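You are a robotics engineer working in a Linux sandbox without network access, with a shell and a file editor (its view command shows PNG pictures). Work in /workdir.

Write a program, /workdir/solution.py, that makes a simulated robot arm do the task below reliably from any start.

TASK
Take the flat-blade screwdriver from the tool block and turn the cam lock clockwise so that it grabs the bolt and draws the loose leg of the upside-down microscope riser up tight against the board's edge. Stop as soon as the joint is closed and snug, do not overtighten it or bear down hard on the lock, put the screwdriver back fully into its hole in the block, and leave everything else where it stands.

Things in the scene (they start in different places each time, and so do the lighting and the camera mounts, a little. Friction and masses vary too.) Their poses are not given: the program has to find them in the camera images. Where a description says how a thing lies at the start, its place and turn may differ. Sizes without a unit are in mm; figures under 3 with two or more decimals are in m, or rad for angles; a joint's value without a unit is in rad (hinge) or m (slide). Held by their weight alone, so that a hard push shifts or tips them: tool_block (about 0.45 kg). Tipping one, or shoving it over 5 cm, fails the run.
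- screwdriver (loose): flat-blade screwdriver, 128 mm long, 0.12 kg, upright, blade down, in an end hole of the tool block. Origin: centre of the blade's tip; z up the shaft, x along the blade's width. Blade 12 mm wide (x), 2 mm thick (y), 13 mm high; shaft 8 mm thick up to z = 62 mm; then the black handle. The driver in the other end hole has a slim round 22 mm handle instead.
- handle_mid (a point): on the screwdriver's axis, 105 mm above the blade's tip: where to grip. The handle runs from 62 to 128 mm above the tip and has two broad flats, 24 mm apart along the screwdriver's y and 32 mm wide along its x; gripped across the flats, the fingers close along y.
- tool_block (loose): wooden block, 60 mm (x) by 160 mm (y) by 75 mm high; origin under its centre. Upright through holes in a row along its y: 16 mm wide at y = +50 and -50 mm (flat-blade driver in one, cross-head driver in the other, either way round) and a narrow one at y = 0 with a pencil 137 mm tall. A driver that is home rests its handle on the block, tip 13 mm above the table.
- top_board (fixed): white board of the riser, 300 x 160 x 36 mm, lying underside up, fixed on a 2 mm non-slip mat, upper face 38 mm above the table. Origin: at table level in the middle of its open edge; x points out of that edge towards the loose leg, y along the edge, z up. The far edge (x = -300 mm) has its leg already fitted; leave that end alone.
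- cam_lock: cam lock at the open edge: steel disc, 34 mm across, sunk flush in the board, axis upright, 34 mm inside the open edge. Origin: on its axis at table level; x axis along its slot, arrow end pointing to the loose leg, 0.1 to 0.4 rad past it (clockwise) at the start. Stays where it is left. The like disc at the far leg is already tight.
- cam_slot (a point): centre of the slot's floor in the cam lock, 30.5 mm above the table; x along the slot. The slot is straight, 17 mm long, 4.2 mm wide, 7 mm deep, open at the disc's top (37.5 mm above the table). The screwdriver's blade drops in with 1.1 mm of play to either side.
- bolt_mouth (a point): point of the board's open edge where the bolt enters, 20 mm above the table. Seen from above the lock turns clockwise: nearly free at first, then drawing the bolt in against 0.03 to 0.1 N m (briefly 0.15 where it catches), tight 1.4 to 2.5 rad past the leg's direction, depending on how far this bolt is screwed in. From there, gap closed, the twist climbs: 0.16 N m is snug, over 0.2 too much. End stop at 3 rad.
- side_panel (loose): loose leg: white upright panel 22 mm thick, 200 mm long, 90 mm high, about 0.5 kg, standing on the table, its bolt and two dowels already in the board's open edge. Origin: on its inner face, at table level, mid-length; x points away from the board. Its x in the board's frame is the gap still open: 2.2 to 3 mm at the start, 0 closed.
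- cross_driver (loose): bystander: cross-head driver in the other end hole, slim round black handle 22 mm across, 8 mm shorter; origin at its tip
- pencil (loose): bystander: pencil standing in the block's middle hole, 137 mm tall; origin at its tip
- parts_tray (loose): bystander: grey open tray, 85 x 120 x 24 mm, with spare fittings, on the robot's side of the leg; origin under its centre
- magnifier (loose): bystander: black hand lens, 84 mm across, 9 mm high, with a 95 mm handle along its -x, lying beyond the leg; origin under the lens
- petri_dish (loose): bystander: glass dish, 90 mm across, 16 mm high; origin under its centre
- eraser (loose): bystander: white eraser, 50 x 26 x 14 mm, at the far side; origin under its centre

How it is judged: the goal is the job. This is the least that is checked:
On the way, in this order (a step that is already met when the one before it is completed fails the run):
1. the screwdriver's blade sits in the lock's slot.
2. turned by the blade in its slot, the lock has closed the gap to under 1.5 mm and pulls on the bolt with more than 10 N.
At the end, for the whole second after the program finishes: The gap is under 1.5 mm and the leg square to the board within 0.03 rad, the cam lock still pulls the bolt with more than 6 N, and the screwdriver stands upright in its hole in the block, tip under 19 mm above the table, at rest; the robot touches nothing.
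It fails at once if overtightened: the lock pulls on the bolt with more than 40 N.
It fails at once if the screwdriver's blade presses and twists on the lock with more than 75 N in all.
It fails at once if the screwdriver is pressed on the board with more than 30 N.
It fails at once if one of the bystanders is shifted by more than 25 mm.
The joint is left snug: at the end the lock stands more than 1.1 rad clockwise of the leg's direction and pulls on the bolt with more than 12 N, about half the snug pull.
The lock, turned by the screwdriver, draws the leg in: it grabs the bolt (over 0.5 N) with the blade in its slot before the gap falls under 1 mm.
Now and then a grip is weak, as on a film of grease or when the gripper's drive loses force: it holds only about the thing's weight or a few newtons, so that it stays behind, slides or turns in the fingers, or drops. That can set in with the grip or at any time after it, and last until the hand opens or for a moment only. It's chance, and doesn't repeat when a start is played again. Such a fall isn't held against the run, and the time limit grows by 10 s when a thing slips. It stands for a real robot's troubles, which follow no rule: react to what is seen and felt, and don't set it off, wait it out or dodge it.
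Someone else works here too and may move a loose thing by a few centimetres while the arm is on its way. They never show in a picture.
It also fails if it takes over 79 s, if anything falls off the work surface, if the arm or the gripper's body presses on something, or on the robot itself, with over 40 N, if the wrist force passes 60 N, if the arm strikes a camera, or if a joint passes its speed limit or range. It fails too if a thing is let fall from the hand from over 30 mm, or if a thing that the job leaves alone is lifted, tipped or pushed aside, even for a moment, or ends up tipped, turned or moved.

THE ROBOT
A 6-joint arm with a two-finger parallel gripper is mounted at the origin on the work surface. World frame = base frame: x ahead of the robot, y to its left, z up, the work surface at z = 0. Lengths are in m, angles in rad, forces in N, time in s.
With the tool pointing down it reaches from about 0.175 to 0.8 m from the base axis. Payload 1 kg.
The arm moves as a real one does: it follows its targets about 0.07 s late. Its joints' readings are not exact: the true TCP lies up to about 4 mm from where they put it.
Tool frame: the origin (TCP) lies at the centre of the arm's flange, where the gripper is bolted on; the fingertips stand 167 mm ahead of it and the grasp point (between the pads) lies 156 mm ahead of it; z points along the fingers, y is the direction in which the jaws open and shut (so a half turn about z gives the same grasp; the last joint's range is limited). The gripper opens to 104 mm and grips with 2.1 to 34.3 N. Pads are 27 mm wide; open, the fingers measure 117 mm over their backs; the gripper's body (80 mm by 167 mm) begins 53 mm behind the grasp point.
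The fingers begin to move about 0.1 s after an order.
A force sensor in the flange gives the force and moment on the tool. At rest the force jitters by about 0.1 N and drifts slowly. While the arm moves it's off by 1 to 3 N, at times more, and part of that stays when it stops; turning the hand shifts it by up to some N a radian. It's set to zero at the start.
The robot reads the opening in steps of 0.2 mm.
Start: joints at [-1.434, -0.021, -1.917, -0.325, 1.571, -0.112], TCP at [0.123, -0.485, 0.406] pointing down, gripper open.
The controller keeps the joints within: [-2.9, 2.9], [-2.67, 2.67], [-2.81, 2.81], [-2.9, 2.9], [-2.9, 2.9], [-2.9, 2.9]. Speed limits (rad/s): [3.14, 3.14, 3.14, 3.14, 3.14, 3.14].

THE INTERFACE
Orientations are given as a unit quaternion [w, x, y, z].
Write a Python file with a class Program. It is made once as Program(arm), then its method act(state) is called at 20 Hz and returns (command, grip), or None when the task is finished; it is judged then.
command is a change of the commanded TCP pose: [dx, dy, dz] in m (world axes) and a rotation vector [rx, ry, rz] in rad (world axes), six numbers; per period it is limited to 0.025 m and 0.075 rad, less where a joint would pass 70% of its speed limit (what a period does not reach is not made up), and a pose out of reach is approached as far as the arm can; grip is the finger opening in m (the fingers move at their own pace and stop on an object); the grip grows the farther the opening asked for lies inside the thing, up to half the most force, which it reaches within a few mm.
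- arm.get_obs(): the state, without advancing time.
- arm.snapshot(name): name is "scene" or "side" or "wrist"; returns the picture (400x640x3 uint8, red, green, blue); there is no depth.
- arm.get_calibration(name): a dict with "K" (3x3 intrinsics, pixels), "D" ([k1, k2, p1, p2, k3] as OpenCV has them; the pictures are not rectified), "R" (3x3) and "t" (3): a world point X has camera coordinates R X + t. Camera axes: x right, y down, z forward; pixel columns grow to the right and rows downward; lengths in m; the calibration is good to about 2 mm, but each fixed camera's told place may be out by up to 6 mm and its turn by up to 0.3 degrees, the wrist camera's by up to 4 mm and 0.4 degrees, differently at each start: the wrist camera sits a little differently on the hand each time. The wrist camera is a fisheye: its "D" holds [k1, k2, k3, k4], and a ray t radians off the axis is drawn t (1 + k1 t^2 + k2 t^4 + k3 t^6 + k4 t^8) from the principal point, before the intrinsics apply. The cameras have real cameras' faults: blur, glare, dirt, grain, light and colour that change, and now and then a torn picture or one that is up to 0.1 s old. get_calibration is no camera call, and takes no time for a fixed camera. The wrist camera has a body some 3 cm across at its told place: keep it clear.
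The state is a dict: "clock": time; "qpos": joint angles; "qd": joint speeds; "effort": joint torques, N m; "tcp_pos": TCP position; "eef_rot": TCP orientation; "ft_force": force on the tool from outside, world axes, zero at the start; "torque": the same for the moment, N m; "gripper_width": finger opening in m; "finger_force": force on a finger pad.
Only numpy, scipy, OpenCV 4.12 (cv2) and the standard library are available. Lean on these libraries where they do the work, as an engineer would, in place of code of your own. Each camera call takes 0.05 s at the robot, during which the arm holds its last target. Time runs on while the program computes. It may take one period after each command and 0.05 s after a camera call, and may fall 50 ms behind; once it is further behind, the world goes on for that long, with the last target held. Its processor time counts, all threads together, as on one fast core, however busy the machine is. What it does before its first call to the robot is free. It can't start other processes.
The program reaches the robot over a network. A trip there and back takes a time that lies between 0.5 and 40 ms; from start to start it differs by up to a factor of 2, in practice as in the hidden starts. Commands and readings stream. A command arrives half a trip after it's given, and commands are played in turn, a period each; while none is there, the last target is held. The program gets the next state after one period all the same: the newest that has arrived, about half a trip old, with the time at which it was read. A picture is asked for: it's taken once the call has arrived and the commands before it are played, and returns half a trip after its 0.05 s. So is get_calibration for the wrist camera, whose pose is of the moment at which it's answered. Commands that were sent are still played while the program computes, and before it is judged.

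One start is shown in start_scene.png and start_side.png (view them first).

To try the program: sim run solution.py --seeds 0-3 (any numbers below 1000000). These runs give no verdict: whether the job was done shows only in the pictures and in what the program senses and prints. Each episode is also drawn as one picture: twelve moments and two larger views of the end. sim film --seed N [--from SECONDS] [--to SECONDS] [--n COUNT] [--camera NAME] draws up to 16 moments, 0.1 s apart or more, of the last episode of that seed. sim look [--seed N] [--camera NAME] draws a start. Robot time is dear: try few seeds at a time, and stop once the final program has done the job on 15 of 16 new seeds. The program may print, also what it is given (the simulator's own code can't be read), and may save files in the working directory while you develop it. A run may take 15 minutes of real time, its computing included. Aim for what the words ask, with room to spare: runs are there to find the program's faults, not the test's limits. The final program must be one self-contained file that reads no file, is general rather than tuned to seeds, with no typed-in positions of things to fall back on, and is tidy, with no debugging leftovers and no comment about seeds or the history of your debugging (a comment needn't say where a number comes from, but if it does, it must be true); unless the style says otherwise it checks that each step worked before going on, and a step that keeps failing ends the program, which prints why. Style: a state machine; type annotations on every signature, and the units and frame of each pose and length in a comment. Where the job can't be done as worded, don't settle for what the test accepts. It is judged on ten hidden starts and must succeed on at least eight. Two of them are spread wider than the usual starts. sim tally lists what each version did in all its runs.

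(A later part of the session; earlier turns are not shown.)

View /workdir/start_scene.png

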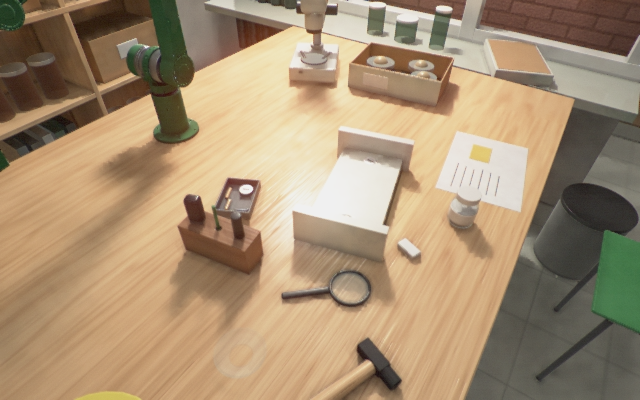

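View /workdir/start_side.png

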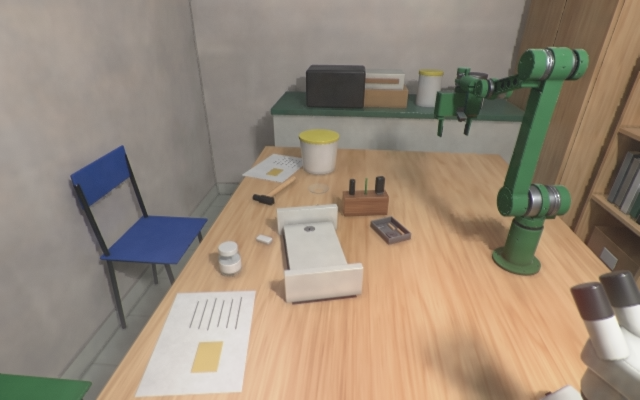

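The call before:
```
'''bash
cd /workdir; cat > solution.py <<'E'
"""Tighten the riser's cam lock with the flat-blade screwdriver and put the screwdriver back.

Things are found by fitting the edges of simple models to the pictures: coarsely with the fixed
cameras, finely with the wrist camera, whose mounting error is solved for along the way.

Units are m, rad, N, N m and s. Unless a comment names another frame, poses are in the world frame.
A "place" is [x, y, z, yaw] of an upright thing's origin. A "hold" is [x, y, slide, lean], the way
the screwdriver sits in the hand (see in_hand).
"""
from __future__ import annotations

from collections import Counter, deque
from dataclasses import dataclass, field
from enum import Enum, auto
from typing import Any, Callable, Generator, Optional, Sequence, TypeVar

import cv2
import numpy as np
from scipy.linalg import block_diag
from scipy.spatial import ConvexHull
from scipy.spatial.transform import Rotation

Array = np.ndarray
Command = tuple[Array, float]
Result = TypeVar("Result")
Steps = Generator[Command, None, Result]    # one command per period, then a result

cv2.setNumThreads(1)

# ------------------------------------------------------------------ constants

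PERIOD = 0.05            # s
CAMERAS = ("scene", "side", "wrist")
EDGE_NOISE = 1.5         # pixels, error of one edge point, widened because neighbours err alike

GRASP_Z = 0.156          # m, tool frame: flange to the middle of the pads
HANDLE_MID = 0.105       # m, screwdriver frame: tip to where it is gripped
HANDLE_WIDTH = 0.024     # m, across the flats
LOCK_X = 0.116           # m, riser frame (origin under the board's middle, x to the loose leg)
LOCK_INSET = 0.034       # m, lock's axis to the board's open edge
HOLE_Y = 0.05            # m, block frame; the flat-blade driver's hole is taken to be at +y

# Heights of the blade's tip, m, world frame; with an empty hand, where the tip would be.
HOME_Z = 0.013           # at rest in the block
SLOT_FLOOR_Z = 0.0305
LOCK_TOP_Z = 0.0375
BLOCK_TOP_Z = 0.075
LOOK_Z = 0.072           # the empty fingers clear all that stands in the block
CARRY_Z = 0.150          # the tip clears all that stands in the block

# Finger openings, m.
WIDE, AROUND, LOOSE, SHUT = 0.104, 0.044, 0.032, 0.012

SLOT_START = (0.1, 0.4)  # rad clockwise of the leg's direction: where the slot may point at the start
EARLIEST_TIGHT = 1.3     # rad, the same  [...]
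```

```text
seed 0: ran (57.63 s, 2.85 s of it while the program computed)
  peaks (forces smoothed over 0.04 s; joint_speed as a share of its limit): {'wrist_N': 4.11, 'joint_speed': 0.45}
  printed:
    [16.0] LIFT: the screwdriver has slipped to -1 mm, -0.09 rad
    [18.8] LIFT: the grip is weak
    [42.0] TURN: 0.168 N m at 1.70 rad, leg drawn in by 2.4 mm
    [55.9] Done: the joint is snug, the screwdriver home.
    0.47_-0.33 SURVEY_LOCK@0.0 FIND_DRIVER@7.3 GRASP@10.9 LIFT@14.2 CHECK_HOME@18.8 FIND_DRIVER@21.3 GRASP@25.3 LIFT@28.7 CARRY@30.5 INSERT@35.2 TURN@36.7 WITHDRAW@43.2 BRING_BACK@44.4 STOW@49.6 CHECK_HOME@53.4 DONE@55.9
    min pad 17.1 bright 101 slot 1.54 gap0 1.7
seed 1: ran (49.24 s, 1.82 s of it while the program computed)
  peaks (forces smoothed over 0.04 s; joint_speed as a share of its limit): {'wrist_N': 5.67, 'joint_speed': 0.44}
  printed:
    [32.6] TURN: 0.165 N m at 2.53 rad, leg drawn in by 2.2 mm
    [47.4] Done: the joint is snug, the screwdriver home.
    0.44_-0.22 SURVEY_LOCK@0.0 FIND_DRIVER@8.1 GRASP@12.2 LIFT@15.3 CARRY@17.0 INSERT@22.4 TURN@23.9 WITHDRAW@33.9 BRING_BACK@35.0 STOW@41.2 CHECK_HOME@45.0 DONE@47.4
    min pad 17.1 bright 4 slot 1.93 gap0 2.4
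seed 3: ran (47.84 s, 1.95 s of it while the program computed)
  peaks (forces smoothed over 0.04 s; joint_speed as a share of its limit): {'wrist_N': 5.8, 'joint_speed': 0.44}
  printed:
    [31.4] TURN: 0.167 N m at 2.44 rad, leg drawn in by 2.2 mm
    [46.1] Done: the joint is snug, the screwdriver home.
    0.45_-0.26 SURVEY_LOCK@0.0 FIND_DRIVER@8.0 GRASP@12.0 LIFT@15.3 CARRY@17.0 INSERT@22.2 TURN@23.7 WITHDRAW@32.7 BRING_BACK@33.8 STOW@39.9 CHECK_HOME@43.7 DONE@46.1
    min pad 17.1 bright 32 slot 1.41 gap0 2.0
seed 5: ran (44.36 s, 2.14 s of it while the program computed)
  peaks (forces smoothed over 0.04 s; joint_speed as a share of its limit): {'wrist_N': 2.87, 'joint_speed': 0.44}
  printed:
    [28.4] TURN: 0.166 N m at 1.86 rad, leg drawn in by 1.4 mm
    [42.6] Done: the joint is snug, the screwdriver home.
    0.54_-0.34 SURVEY_LOCK@0.0 FIND_DRIVER@7.3 GRASP@11.0 LIFT@14.2 CARRY@16.0 INSERT@20.7 TURN@22.2 WITHDRAW@29.7 BRING_BACK@30.8 STOW@36.4 CHECK_HOME@40.2 DONE@42.6
    min pad 17.1 bright 4 slot 1.42 gap0 2.0
seed 0 drawn, picture: /workdir/pics/film_39_0.png
seed 1 drawn, picture: /workdir/pics/film_39_1.png
seed 3 drawn, picture: /workdir/pics/film_39_3.png
seed 5 drawn, picture: /workdir/pics/film_39_5.png
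4 run

real	3m7.682s
user	0m0.053s
sys	0m0.037s
```

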